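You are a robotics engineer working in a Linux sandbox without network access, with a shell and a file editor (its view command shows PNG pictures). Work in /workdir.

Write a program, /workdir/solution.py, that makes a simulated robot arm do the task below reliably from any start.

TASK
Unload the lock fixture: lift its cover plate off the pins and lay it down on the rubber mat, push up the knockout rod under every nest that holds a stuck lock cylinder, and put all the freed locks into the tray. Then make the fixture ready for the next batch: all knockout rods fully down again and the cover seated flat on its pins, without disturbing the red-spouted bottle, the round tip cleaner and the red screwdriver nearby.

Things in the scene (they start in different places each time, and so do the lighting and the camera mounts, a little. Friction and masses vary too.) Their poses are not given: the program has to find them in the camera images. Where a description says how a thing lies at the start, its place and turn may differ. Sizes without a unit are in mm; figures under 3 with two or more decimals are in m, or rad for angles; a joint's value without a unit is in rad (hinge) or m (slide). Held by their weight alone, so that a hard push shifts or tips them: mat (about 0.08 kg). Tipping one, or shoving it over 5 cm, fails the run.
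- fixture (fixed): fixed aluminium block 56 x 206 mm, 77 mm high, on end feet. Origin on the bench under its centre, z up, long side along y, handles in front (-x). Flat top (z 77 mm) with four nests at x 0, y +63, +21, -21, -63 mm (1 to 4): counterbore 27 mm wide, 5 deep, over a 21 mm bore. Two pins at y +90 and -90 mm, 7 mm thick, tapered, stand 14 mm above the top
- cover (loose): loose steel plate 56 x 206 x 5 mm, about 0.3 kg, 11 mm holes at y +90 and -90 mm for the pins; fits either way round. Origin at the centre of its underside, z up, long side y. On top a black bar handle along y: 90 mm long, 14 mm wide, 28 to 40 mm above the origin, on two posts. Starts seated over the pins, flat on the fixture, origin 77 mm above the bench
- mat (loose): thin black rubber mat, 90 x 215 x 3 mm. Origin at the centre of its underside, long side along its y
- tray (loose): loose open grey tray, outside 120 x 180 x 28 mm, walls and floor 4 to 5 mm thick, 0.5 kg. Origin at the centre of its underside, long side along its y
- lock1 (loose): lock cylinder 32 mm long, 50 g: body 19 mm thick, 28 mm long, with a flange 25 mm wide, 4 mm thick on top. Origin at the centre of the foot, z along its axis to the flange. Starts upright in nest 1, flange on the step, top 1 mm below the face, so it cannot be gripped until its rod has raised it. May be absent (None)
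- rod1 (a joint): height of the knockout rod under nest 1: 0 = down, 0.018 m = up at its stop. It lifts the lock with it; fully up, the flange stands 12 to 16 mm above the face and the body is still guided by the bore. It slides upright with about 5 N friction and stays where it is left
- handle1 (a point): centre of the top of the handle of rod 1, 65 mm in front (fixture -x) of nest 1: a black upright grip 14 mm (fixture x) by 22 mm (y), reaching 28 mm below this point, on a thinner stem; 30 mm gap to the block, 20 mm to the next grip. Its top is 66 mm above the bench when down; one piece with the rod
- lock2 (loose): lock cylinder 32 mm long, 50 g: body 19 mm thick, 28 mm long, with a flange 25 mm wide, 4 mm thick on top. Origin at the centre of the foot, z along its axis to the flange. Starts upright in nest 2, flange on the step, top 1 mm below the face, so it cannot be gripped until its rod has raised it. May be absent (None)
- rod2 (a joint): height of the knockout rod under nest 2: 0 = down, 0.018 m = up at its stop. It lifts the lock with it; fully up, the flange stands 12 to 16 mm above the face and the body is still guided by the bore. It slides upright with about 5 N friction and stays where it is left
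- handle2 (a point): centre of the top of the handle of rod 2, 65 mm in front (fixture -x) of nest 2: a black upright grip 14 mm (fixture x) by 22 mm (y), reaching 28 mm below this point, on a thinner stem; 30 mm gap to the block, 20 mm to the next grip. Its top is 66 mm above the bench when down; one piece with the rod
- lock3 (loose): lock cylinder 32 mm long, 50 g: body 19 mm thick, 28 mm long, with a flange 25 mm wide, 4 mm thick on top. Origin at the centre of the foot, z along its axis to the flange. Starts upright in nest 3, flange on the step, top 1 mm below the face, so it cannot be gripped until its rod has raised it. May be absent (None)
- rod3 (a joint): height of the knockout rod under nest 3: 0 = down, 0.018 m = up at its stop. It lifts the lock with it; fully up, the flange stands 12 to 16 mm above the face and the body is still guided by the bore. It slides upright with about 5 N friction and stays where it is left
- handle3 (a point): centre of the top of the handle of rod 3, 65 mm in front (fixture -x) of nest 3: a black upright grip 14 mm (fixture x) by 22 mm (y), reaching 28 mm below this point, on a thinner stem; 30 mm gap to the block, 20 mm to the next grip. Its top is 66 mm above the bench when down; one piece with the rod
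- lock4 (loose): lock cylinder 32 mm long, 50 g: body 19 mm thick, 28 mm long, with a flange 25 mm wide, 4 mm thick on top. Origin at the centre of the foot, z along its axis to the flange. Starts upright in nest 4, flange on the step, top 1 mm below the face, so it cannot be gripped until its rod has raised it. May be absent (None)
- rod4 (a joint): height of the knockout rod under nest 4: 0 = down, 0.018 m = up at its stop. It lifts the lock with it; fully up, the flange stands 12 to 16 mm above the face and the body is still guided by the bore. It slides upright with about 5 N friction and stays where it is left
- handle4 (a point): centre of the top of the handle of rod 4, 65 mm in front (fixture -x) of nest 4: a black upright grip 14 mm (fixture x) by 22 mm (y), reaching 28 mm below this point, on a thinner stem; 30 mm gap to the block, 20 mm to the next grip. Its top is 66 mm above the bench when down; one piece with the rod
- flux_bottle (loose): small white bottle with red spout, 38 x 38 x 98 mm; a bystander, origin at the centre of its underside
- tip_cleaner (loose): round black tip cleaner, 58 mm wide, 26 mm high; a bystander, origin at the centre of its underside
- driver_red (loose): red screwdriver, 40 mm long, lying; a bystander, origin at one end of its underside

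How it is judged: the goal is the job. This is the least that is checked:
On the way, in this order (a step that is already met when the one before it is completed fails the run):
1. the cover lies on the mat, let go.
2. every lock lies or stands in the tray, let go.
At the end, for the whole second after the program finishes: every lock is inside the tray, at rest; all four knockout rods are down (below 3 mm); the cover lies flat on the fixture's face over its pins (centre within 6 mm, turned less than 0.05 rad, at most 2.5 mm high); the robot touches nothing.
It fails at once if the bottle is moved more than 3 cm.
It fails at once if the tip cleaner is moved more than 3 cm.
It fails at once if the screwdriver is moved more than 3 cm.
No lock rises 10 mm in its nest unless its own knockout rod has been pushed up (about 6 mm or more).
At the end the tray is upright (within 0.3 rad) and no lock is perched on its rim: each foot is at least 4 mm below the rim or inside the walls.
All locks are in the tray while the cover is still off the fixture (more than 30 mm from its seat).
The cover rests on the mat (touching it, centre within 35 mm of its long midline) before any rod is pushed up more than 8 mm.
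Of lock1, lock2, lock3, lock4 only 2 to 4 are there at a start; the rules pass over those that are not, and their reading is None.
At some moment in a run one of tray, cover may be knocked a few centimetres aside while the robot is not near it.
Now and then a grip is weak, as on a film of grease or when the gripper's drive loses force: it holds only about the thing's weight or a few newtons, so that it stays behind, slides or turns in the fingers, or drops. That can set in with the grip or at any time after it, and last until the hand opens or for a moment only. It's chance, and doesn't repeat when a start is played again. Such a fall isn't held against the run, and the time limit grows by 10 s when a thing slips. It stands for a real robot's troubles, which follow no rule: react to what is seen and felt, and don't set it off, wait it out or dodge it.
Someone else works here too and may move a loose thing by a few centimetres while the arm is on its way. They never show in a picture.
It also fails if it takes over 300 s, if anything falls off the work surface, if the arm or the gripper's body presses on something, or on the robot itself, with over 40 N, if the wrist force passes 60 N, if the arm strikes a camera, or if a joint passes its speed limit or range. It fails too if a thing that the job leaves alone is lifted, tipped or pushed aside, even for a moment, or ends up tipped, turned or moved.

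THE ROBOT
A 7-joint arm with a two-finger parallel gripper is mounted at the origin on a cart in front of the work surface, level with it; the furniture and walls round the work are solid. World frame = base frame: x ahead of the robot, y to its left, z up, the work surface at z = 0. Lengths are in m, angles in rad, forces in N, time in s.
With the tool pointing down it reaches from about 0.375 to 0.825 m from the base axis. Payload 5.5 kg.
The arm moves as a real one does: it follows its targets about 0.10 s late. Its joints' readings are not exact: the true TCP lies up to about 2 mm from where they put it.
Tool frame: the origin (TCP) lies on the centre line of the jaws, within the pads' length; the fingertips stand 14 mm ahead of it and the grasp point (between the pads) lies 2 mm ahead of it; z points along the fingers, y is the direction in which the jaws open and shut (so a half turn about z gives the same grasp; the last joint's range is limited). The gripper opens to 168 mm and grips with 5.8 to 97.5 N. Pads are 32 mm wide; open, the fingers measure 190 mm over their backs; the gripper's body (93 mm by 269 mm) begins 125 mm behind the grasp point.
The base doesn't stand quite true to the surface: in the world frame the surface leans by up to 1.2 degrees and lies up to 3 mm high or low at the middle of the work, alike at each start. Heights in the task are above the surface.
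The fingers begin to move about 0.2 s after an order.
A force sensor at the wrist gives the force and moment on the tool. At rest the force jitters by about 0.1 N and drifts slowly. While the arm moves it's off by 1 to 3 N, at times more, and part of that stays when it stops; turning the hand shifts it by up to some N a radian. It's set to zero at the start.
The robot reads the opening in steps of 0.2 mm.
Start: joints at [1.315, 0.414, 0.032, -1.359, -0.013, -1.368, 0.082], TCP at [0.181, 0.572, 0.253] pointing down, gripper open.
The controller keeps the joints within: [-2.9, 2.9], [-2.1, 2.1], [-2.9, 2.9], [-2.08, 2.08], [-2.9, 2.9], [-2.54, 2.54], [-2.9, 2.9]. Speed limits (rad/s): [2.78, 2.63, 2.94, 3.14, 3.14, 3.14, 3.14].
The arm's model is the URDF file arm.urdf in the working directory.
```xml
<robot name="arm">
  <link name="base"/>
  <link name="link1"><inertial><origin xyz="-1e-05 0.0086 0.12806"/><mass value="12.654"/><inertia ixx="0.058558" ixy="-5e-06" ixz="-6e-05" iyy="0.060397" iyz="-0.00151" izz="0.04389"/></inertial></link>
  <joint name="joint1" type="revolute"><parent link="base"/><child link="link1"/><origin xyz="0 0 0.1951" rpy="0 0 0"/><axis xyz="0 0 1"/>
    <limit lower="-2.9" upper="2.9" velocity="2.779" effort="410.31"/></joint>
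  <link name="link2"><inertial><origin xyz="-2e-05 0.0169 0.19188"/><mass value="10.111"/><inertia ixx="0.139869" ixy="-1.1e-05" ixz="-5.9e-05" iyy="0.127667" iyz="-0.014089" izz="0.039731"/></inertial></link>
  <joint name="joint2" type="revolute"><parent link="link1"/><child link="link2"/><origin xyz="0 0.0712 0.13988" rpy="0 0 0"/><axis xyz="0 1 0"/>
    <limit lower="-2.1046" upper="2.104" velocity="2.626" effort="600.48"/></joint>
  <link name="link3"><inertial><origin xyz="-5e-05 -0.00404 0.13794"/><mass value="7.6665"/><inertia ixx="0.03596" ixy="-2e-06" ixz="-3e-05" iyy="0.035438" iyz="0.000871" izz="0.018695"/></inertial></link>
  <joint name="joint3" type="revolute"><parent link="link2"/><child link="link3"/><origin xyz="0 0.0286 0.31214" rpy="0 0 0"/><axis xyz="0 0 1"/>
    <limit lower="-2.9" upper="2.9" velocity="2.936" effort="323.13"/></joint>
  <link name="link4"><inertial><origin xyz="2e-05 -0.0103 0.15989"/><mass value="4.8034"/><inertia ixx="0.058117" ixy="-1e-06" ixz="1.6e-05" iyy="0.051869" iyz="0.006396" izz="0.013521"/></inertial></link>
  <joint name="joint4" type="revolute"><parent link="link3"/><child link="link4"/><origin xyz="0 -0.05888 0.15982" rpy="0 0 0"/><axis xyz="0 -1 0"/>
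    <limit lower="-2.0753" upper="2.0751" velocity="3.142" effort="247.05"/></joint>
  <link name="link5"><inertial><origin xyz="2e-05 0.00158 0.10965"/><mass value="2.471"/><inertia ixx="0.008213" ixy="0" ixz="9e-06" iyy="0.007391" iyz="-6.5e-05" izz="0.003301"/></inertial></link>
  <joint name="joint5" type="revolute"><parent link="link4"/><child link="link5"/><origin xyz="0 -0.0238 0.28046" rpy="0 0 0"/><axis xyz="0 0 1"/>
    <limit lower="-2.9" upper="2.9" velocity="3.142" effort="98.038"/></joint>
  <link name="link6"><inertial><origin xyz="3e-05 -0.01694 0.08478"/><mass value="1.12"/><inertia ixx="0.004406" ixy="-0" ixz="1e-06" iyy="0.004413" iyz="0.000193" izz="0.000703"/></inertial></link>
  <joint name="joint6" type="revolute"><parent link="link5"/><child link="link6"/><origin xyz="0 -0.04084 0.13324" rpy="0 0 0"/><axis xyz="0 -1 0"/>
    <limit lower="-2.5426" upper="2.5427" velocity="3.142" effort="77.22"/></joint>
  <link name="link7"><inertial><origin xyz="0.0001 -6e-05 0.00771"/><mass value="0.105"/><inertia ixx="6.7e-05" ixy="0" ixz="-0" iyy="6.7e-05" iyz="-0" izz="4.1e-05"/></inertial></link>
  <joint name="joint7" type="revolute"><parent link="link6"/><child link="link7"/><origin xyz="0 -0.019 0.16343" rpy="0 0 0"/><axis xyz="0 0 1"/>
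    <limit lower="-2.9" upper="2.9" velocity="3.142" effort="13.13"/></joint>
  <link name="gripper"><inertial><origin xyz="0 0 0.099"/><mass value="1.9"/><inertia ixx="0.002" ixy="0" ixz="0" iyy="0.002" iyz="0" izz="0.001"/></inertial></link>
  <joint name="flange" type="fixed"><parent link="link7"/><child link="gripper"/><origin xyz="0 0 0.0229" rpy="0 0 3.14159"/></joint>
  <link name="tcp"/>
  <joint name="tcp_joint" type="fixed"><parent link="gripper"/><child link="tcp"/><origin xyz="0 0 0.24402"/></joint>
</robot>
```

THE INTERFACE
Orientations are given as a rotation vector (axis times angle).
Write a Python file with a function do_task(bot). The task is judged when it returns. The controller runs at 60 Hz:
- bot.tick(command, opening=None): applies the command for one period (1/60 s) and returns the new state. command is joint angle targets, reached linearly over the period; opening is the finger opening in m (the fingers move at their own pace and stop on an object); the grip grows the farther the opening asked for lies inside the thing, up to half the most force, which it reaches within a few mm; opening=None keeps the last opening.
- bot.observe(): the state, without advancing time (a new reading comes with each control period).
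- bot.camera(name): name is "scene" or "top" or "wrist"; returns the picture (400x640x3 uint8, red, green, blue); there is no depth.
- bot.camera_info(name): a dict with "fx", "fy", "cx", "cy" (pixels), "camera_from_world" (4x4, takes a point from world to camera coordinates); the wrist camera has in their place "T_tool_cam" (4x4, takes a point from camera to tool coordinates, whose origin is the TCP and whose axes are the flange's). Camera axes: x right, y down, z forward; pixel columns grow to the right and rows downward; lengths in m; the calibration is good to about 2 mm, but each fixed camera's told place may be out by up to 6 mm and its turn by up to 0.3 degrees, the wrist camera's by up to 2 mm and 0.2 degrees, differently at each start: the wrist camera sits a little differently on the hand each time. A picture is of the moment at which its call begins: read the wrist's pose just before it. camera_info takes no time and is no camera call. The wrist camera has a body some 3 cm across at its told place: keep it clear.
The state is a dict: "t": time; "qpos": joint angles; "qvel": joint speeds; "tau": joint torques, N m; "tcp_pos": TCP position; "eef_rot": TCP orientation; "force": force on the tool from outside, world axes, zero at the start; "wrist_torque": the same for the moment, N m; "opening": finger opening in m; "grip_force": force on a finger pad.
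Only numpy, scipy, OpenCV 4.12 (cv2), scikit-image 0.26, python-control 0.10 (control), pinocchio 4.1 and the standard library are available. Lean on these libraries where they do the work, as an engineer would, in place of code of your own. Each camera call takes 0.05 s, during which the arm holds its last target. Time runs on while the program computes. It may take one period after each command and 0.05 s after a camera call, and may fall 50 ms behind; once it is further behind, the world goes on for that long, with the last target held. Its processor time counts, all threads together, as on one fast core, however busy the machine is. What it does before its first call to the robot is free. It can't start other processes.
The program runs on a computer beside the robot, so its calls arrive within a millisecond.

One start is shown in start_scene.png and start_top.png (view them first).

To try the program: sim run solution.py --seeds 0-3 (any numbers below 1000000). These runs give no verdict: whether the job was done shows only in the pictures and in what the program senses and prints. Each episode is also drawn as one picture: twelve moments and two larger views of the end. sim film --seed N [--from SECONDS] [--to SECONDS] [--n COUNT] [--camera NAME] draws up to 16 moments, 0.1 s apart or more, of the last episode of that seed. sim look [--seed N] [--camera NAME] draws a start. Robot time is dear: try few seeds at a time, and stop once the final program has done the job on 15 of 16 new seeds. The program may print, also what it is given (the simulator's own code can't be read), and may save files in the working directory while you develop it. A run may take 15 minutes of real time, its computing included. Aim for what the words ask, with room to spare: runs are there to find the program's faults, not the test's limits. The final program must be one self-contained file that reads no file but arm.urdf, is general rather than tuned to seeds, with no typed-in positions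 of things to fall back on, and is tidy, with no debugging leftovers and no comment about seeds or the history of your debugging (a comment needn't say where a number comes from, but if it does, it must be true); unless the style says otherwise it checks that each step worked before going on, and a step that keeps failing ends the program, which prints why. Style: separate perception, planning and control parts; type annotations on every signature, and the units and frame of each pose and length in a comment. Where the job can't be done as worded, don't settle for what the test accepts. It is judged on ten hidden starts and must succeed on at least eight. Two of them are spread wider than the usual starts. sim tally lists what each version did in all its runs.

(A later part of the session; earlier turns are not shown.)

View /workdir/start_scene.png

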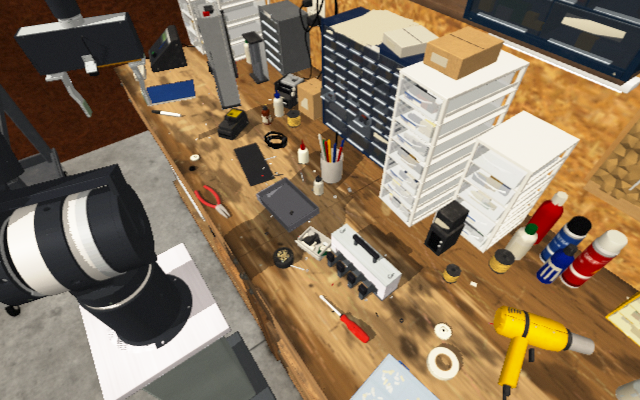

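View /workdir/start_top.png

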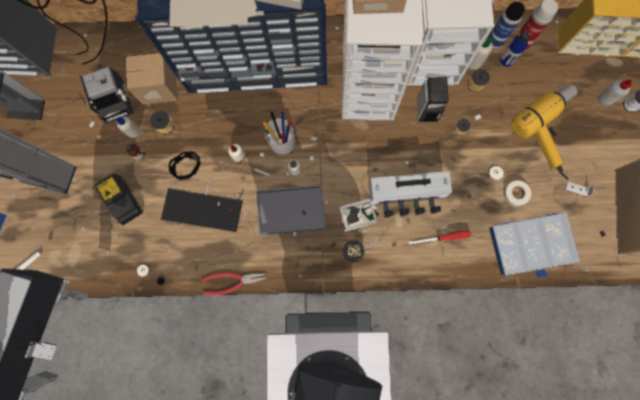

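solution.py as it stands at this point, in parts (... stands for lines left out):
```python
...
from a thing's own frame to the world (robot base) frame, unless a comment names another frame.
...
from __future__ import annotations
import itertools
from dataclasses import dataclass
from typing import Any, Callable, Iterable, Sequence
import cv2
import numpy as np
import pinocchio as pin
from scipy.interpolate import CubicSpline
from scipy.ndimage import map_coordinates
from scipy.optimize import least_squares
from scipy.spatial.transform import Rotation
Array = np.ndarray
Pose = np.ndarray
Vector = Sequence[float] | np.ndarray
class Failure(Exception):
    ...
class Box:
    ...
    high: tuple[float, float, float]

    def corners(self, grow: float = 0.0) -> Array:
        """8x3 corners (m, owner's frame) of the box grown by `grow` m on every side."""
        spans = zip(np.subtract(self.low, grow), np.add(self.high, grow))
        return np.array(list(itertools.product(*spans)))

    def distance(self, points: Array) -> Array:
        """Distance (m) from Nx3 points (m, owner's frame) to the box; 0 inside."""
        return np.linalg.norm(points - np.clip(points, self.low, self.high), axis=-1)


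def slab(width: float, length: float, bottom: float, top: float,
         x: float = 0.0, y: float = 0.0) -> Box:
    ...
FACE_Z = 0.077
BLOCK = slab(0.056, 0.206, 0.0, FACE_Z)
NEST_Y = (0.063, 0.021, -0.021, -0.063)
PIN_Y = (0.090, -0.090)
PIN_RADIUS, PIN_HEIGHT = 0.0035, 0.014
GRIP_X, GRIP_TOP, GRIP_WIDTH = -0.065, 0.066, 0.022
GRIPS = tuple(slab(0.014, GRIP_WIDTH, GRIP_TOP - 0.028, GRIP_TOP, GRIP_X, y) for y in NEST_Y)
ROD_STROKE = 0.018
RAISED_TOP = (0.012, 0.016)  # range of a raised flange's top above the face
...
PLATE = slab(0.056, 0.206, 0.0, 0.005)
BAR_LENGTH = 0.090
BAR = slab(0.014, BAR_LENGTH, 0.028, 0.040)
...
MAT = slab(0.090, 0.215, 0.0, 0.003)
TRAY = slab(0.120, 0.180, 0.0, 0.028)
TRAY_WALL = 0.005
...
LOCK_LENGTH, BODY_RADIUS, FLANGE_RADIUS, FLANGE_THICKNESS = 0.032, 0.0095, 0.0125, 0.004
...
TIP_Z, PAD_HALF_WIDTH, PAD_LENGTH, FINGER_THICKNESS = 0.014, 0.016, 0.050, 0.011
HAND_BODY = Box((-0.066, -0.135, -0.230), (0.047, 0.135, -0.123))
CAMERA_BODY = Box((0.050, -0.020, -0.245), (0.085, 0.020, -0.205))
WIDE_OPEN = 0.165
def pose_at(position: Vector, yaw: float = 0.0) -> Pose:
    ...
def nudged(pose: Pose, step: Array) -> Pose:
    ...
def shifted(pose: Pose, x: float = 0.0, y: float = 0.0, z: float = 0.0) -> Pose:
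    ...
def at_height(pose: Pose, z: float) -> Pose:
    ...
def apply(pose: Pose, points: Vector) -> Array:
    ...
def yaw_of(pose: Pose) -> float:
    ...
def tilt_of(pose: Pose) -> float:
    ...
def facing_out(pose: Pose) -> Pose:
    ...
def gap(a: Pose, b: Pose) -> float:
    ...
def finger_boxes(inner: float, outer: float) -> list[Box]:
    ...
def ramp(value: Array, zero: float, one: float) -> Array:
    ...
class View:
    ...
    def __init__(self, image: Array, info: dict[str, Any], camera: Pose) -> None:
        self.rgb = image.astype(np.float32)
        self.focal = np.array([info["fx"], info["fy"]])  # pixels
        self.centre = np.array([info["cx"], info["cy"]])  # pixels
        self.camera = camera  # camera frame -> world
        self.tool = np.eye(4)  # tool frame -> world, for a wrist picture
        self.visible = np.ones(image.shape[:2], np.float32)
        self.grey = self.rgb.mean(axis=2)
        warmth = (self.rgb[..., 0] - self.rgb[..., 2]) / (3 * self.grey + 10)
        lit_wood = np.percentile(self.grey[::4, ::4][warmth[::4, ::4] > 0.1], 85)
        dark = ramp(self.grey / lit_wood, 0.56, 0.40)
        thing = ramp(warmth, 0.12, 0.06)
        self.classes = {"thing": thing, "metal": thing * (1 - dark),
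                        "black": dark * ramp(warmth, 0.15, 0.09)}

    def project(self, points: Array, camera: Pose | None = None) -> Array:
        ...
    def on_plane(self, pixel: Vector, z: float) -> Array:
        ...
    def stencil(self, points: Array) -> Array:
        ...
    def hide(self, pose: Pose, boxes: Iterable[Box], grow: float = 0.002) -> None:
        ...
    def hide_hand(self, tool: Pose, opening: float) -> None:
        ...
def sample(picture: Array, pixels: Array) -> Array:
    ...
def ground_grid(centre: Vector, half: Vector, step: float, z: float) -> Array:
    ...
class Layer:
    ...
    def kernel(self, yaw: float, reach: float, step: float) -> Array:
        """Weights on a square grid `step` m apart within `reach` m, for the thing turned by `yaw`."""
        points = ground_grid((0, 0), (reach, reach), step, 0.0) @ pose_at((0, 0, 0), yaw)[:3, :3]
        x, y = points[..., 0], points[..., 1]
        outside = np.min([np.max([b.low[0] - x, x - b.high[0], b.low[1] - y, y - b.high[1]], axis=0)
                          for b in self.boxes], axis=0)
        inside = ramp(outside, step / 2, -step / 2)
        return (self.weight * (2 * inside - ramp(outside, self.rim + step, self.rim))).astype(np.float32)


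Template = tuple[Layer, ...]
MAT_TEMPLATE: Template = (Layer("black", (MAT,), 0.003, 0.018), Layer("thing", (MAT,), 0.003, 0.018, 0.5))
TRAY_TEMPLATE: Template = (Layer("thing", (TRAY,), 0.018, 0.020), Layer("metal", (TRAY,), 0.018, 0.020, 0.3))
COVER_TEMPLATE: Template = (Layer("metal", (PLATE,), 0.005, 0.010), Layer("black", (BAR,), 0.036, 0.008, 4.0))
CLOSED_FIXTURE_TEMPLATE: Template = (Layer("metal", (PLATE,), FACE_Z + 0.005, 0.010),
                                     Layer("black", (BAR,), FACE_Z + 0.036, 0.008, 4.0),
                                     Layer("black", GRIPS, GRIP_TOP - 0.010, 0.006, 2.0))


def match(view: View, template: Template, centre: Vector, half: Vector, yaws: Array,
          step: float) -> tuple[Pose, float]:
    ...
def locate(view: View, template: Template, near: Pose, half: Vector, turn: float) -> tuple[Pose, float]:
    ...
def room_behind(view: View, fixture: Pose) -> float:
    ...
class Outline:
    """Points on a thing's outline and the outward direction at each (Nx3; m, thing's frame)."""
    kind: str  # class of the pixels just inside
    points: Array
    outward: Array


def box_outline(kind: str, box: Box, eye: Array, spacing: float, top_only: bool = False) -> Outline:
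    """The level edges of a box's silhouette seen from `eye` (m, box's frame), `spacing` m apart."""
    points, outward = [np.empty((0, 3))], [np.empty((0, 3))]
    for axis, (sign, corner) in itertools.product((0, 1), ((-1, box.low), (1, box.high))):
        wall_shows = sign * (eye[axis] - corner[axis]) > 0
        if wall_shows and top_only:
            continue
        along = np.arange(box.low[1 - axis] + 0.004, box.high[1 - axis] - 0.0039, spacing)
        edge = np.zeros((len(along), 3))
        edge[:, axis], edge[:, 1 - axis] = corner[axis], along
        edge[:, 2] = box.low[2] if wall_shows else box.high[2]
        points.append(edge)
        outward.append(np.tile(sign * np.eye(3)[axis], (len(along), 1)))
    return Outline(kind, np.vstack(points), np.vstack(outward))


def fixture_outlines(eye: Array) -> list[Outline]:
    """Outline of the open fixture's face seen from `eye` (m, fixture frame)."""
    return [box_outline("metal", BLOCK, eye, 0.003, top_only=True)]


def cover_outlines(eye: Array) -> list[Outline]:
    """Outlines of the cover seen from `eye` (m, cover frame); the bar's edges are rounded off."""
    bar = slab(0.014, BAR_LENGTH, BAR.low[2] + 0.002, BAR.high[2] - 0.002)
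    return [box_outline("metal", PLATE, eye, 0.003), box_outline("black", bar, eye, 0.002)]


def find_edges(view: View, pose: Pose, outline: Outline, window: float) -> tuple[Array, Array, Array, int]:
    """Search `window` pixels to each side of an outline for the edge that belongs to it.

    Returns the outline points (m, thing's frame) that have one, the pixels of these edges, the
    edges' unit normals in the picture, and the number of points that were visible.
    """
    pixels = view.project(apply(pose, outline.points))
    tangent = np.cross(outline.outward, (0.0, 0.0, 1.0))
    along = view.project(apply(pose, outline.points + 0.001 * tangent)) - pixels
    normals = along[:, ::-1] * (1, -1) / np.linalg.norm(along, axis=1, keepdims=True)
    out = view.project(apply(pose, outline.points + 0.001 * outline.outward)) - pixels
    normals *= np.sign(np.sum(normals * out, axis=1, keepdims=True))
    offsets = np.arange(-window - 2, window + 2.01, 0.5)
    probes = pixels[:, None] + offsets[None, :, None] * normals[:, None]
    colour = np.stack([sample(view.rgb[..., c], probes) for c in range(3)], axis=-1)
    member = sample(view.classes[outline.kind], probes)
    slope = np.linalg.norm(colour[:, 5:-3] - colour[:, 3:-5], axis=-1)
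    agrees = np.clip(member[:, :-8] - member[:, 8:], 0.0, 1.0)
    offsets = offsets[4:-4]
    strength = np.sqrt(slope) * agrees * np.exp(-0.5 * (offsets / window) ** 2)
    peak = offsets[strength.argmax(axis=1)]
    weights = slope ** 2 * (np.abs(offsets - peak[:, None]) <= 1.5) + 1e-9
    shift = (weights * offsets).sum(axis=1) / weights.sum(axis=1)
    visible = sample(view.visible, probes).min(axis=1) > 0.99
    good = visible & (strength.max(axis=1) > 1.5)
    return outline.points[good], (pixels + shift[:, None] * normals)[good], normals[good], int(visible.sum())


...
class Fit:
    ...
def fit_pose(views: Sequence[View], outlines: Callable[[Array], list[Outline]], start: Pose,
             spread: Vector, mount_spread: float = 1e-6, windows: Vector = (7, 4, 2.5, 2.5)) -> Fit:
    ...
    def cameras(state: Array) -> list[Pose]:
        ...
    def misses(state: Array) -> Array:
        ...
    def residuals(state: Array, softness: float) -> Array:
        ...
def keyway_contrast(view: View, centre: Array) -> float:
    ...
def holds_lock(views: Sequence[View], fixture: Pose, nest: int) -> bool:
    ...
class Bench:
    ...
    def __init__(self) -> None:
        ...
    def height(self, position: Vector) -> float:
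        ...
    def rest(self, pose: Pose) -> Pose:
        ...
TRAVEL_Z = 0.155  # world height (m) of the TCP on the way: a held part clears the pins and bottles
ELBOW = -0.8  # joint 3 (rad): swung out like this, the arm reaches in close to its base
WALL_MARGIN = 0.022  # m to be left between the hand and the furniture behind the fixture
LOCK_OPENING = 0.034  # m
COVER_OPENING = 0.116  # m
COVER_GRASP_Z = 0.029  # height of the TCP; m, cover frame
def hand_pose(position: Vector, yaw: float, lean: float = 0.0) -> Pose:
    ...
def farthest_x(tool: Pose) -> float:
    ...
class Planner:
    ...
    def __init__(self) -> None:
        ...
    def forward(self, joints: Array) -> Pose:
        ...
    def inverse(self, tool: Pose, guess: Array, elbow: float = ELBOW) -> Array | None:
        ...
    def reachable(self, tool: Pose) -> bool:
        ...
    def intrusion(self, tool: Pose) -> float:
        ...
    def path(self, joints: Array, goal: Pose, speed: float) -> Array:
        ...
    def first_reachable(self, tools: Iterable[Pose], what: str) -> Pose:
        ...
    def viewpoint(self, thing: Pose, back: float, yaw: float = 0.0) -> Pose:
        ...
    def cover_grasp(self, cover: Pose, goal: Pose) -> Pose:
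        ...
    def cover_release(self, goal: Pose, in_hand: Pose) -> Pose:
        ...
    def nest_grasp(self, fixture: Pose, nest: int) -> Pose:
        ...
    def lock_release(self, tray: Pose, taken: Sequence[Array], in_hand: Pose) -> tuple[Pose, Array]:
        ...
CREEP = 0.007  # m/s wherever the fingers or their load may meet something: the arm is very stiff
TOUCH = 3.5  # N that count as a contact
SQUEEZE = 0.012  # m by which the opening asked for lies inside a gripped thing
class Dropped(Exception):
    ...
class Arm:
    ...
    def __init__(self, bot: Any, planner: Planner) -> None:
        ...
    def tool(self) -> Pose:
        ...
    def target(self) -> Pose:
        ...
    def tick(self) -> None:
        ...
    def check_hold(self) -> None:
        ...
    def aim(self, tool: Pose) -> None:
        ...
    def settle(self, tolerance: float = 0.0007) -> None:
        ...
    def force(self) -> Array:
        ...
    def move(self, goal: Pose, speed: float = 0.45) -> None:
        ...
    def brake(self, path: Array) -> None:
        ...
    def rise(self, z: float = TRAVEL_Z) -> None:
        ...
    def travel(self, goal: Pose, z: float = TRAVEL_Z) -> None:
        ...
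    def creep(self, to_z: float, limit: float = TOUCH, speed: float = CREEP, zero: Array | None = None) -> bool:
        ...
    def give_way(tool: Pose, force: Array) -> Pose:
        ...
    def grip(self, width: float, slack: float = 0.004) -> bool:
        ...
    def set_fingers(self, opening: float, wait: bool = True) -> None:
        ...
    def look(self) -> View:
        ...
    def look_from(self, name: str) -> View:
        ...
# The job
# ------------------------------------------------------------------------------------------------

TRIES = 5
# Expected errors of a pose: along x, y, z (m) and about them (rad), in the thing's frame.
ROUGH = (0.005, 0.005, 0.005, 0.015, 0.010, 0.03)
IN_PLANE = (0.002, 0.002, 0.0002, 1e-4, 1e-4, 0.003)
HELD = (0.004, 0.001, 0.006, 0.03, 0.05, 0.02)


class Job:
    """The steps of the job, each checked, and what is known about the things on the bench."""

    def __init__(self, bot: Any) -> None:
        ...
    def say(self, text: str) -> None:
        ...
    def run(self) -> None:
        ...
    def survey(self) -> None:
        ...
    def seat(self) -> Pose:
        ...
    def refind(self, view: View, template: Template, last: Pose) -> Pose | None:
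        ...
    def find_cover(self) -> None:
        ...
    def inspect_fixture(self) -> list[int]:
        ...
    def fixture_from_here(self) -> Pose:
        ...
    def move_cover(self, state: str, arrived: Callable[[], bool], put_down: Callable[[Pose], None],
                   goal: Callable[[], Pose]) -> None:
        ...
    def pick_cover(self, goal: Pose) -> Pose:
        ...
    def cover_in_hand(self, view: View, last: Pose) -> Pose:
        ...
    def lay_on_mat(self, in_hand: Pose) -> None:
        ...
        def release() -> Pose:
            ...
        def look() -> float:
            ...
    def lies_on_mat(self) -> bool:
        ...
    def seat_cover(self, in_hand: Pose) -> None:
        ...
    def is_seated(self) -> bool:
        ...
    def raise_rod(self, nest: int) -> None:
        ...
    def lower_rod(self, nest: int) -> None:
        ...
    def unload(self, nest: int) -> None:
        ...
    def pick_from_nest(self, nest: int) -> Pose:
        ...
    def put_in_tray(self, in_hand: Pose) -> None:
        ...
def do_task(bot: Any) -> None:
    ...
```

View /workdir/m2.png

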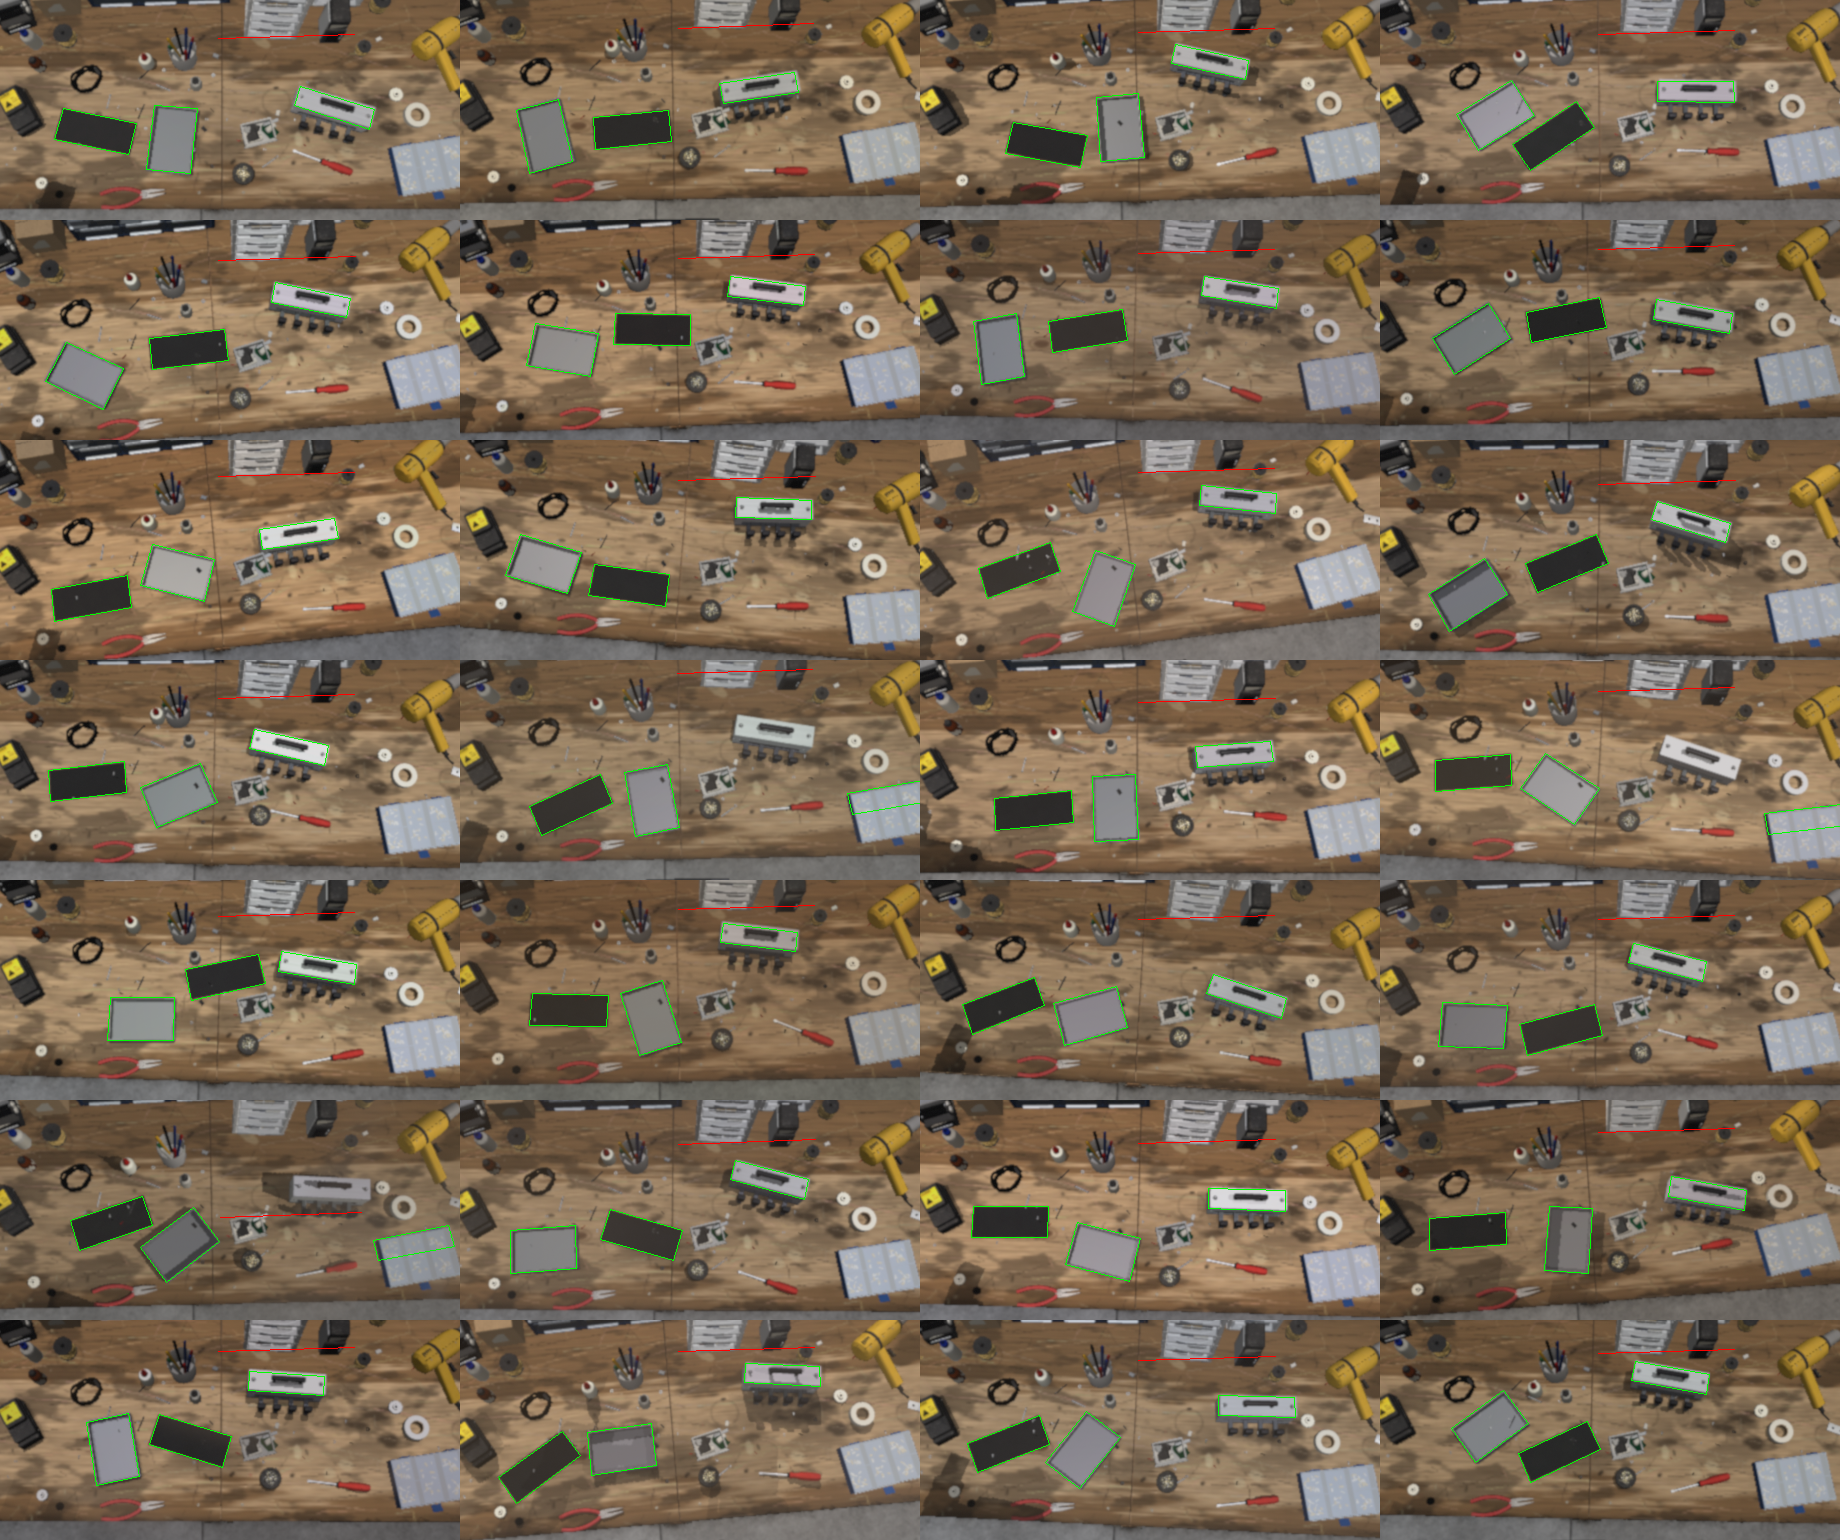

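```bash
cd /workdir; python - <<'E'
s=open('solution.py').read()
def rep(a,b):
    global s
    assert s.count(a)==1,(s.count(a),a); s=s.replace(a,b)
rep('''"black": dark * ramp(warmth, 0.15, 0.09)}''','''"black": dark * ramp(warmth, 0.15, 0.09), "dim": ramp(self.grey / lit_wood, 1.1, 0.35)}''')
rep('''        return (self.weight * (2 * inside - ramp(outside, self.rim + step, self.rim))).astype(np.float32)''','''        rim = ramp(outside, self.rim + step, self.rim) - inside
        return (self.weight * (inside - rim * inside.sum() / rim.sum())).astype(np.float32)''')
rep('Layer("black", (BAR,), 0.036, 0.008, 4.0))','Layer("dim", (BAR,), 0.036, 0.008, 6.0))')
rep('Layer("black", (BAR,), FACE_Z + 0.036, 0.008, 4.0)','Layer("dim", (BAR,), FACE_Z + 0.036, 0.008, 8.0)')
rep('Layer("black", GRIPS, GRIP_TOP - 0.010, 0.006, 2.0))','Layer("dim", GRIPS, GRIP_TOP - 0.010, 0.010, 8.0))')
rep('''def box_outline(kind: str, box: Box, eye: Array, spacing: float, top_only: bool = False) -> Outline:
    """The level edges of a box's silhouette seen from `eye` (m, box's frame), `spacing` m apart."""''','''def box_outline(kind: str, box: Box, eye: Array, spacing: float) -> Outline:
    """The level edges of a box's silhouette seen from `eye` (m, box's frame), `spacing` m apart."""''')
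rep('''        if wall_shows and top_only:
            continue
''','')
rep('''points, outward = [np.empty((0, 3))], [np.empty((0, 3))]''','points, outward = [], []')
rep('box_outline("metal", BLOCK, eye, 0.003, top_only=True)','box_outline("metal", BLOCK.top(), eye, 0.003)')
rep('box_outline("metal", PLATE, eye, 0.003)','box_outline("metal", PLATE.top(), eye, 0.003)')
rep('''    def distance(self''','''    def top(self) -> Box:
        """The upper face, as a box without height."""
        return Box((self.low[0], self.low[1], self.high[2]), self.high)

    def distance(self''')
rep('''    offsets = offsets[4:-4]
''','''    if outline.kind == "metal":  # a metal face is also brighter than the metal below it
        grey = colour.mean(axis=-1) + 1.0
        agrees = np.maximum(agrees, 0.7 * member[:, :-8] * ramp(grey[:, 6:-2] / grey[:, 2:-6], 0.95, 0.7))
    offsets = offsets[4:-4]
''')
rep('HELD = (0.004, 0.001, 0.006, 0.03, 0.05, 0.02)','HELD = (0.004, 0.001, 0.006, 0.03, 0.015, 0.02)')
open('solution.py','w').write(s)
E
sed -i '/^pl=Planner/,$d' dev/t.py; python dev/t.py
```

```text
1 (496.0 -306.0 0.0 | -0.342 0.000 0.000) [0.51, 0.95, 0.82] 0.232 1.74
2 (554.0 -216.0 0.0 | 0.118 0.000 0.000) [0.46, 0.96, 0.79] 0.20800000000000002 1.71
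3 (626.0 -196.0 0.0 | -0.282 0.000 0.000) [0.5, 0.95, 0.89] 0.12 1.17
4 (542.0 -260.0 0.0 | -0.062 0.000 0.000) [0.48, 0.94, 0.83] 0.2 1.13
7 (574.0 -246.0 0.0 | -0.242 0.000 0.000) [0.49, 0.96, 0.84] 0.148 1.14
8 (600.0 -238.0 0.0 | -0.162 0.000 0.000) [0.54, 0.9, 0.92] 0.128 1.12
9 (596.0 -274.0 0.0 | -0.202 0.000 0.000) [0.42, 0.88, 0.82] 0.148 1.12
10 (528.0 -250.0 0.0 | -0.222 0.000 0.000) [0.48, 0.95, 0.74] 0.228 1.11
11 (536.0 -212.0 0.0 | 0.118 0.000 0.000) [0.55, 0.95, 0.92] 0.2 1.11
12 (604.0 -258.0 0.0 | -0.062 0.000 0.000) [0.45, 0.95, 0.86] 0.12 1.12
13 (632.0 -272.0 0.0 | -0.142 0.000 0.000) [0.47, 0.86, 0.92] 0.116 1.1
14 (570.0 -248.0 0.0 | -0.322 0.000 0.000) [0.45, 0.96, 0.77] 0.14 1.12
15 (556.0 -188.0 0.0 | -0.262 0.000 0.000) [0.51, 0.93, 0.91] 0.17200000000000001 1.16
16 (596.0 -256.0 0.0 | -0.202 0.000 0.000) [0.38, 0.94, 0.84] 0.164 1.15
17 (534.0 -254.0 0.0 | 0.038 0.000 0.000) [0.45, 0.96, 0.86] 0.184 1.11
18 (524.0 -268.0 0.0 | -0.382 0.000 0.000) [0.43, 0.85, 0.84] 0.20400000000000001 1.12
19 (552.0 -264.0 0.0 | -0.202 0.000 0.000) [0.5, 0.93, 0.9] 0.184 1.21
20 (642.0 -220.0 0.0 | -0.162 0.000 0.000) [0.41, 0.83, 0.88] 0.116 1.41
21 (474.0 -284.0 0.0 | -0.362 0.000 0.000) [0.57, 0.92, 0.9] 0.252 1.33
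22 (570.0 -184.0 0.0 | -0.282 0.000 0.000) [0.52, 0.9, 0.9] 0.156 1.17
23 (550.0 -302.0 0.0 | -0.102 0.000 0.000) [0.39, 0.93, 0.83] 0.188 1.13
24 (576.0 -244.0 0.0 | -0.302 0.000 0.000) [0.46, 0.85, 0.86] 0.136 1.19
25 (518.0 -290.0 0.0 | -0.082 0.000 0.000) [0.53, 0.94, 0.93] 0.196 1.2
26 (536.0 -290.0 0.0 | -0.222 0.000 0.000) [0.48, 0.94, 0.91] 0.212 1.23
27 (624.0 -184.0 0.0 | -0.102 0.000 0.000) [0.48, 0.96, 0.81] 0.128 1.17
28 (646.0 -284.0 0.0 | -0.082 0.000 0.000) [0.41, 0.93, 0.84] 0.10400000000000001 1.12
29 (554.0 -318.0 0.0 | -0.062 0.000 0.000) [0.44, 0.92, 0.83] 0.168 1.15
30 (640.0 -196.0 0.0 | -0.222 0.000 0.000) [0.47, 0.95, 0.84] 0.10400000000000001 1.13
[0] (619.9 -193.5 80.6 | -0.258 -0.007 0.001) 0.9772727272727273 [0. 0. 0.] 0.15824341773986816
[1] (620.8 -196.0 81.0 | -0.257 -0.006 0.006) 0.9954954954954955 [-0.  0.  0.] 0.05960726737976074
[2] (619.9 -195.0 80.5 | -0.257 -0.004 0.006) 0.9884615384615385 [0. 0. 0.] 0.08123421669006348
[3] (619.8 -194.7 80.0 | -0.261 0.006 0.003) 0.7852760736196319 [0. 0. 0.] 0.11504006385803223
[0, 1, 2] (621.7 -194.2 80.6 | -0.257 -0.007 0.005) 0.9871794871794872 [ 0.0015 -0.0012  0.    ] 0.48479223251342773
4 (-0.1 0.0 29.7 | -0.000 -0.026 -3.131) 0.7358490566037735
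5 (0.7 0.3 29.9 | -0.001 -0.098 -3.132) 0.7834394904458599
8 (620.1 -195.0 4.0 | -0.254 0.005 -0.002) 0.9523809523809523 [0.41, 0.3, 0.45, 0.46]
9 (620.3 -194.3 3.6 | -0.257 -0.002 0.011) 0.9821428571428571 [0.56, 0.46, 0.59, 0.63]
10 (620.2 -194.5 3.8 | -0.257 -0.000 0.006) 0.9940476190476191 [0.47, 0.42, 0.57, 0.35]
12 (620.2 -194.6 3.4 | -0.260 0.001 0.004) 0.9831932773109243 [0.42, 0.41, 0.33, 0.6]
13 (620.1 -194.7 3.1 | -0.258 -0.002 -0.001) 1.0 [0.58, 0.48, 0.57, 0.57]
14 (620.8 -195.3 3.7 | -0.258 -0.010 -0.003) 1.0 [0.5, 0.43, 0.54, 0.49]
```

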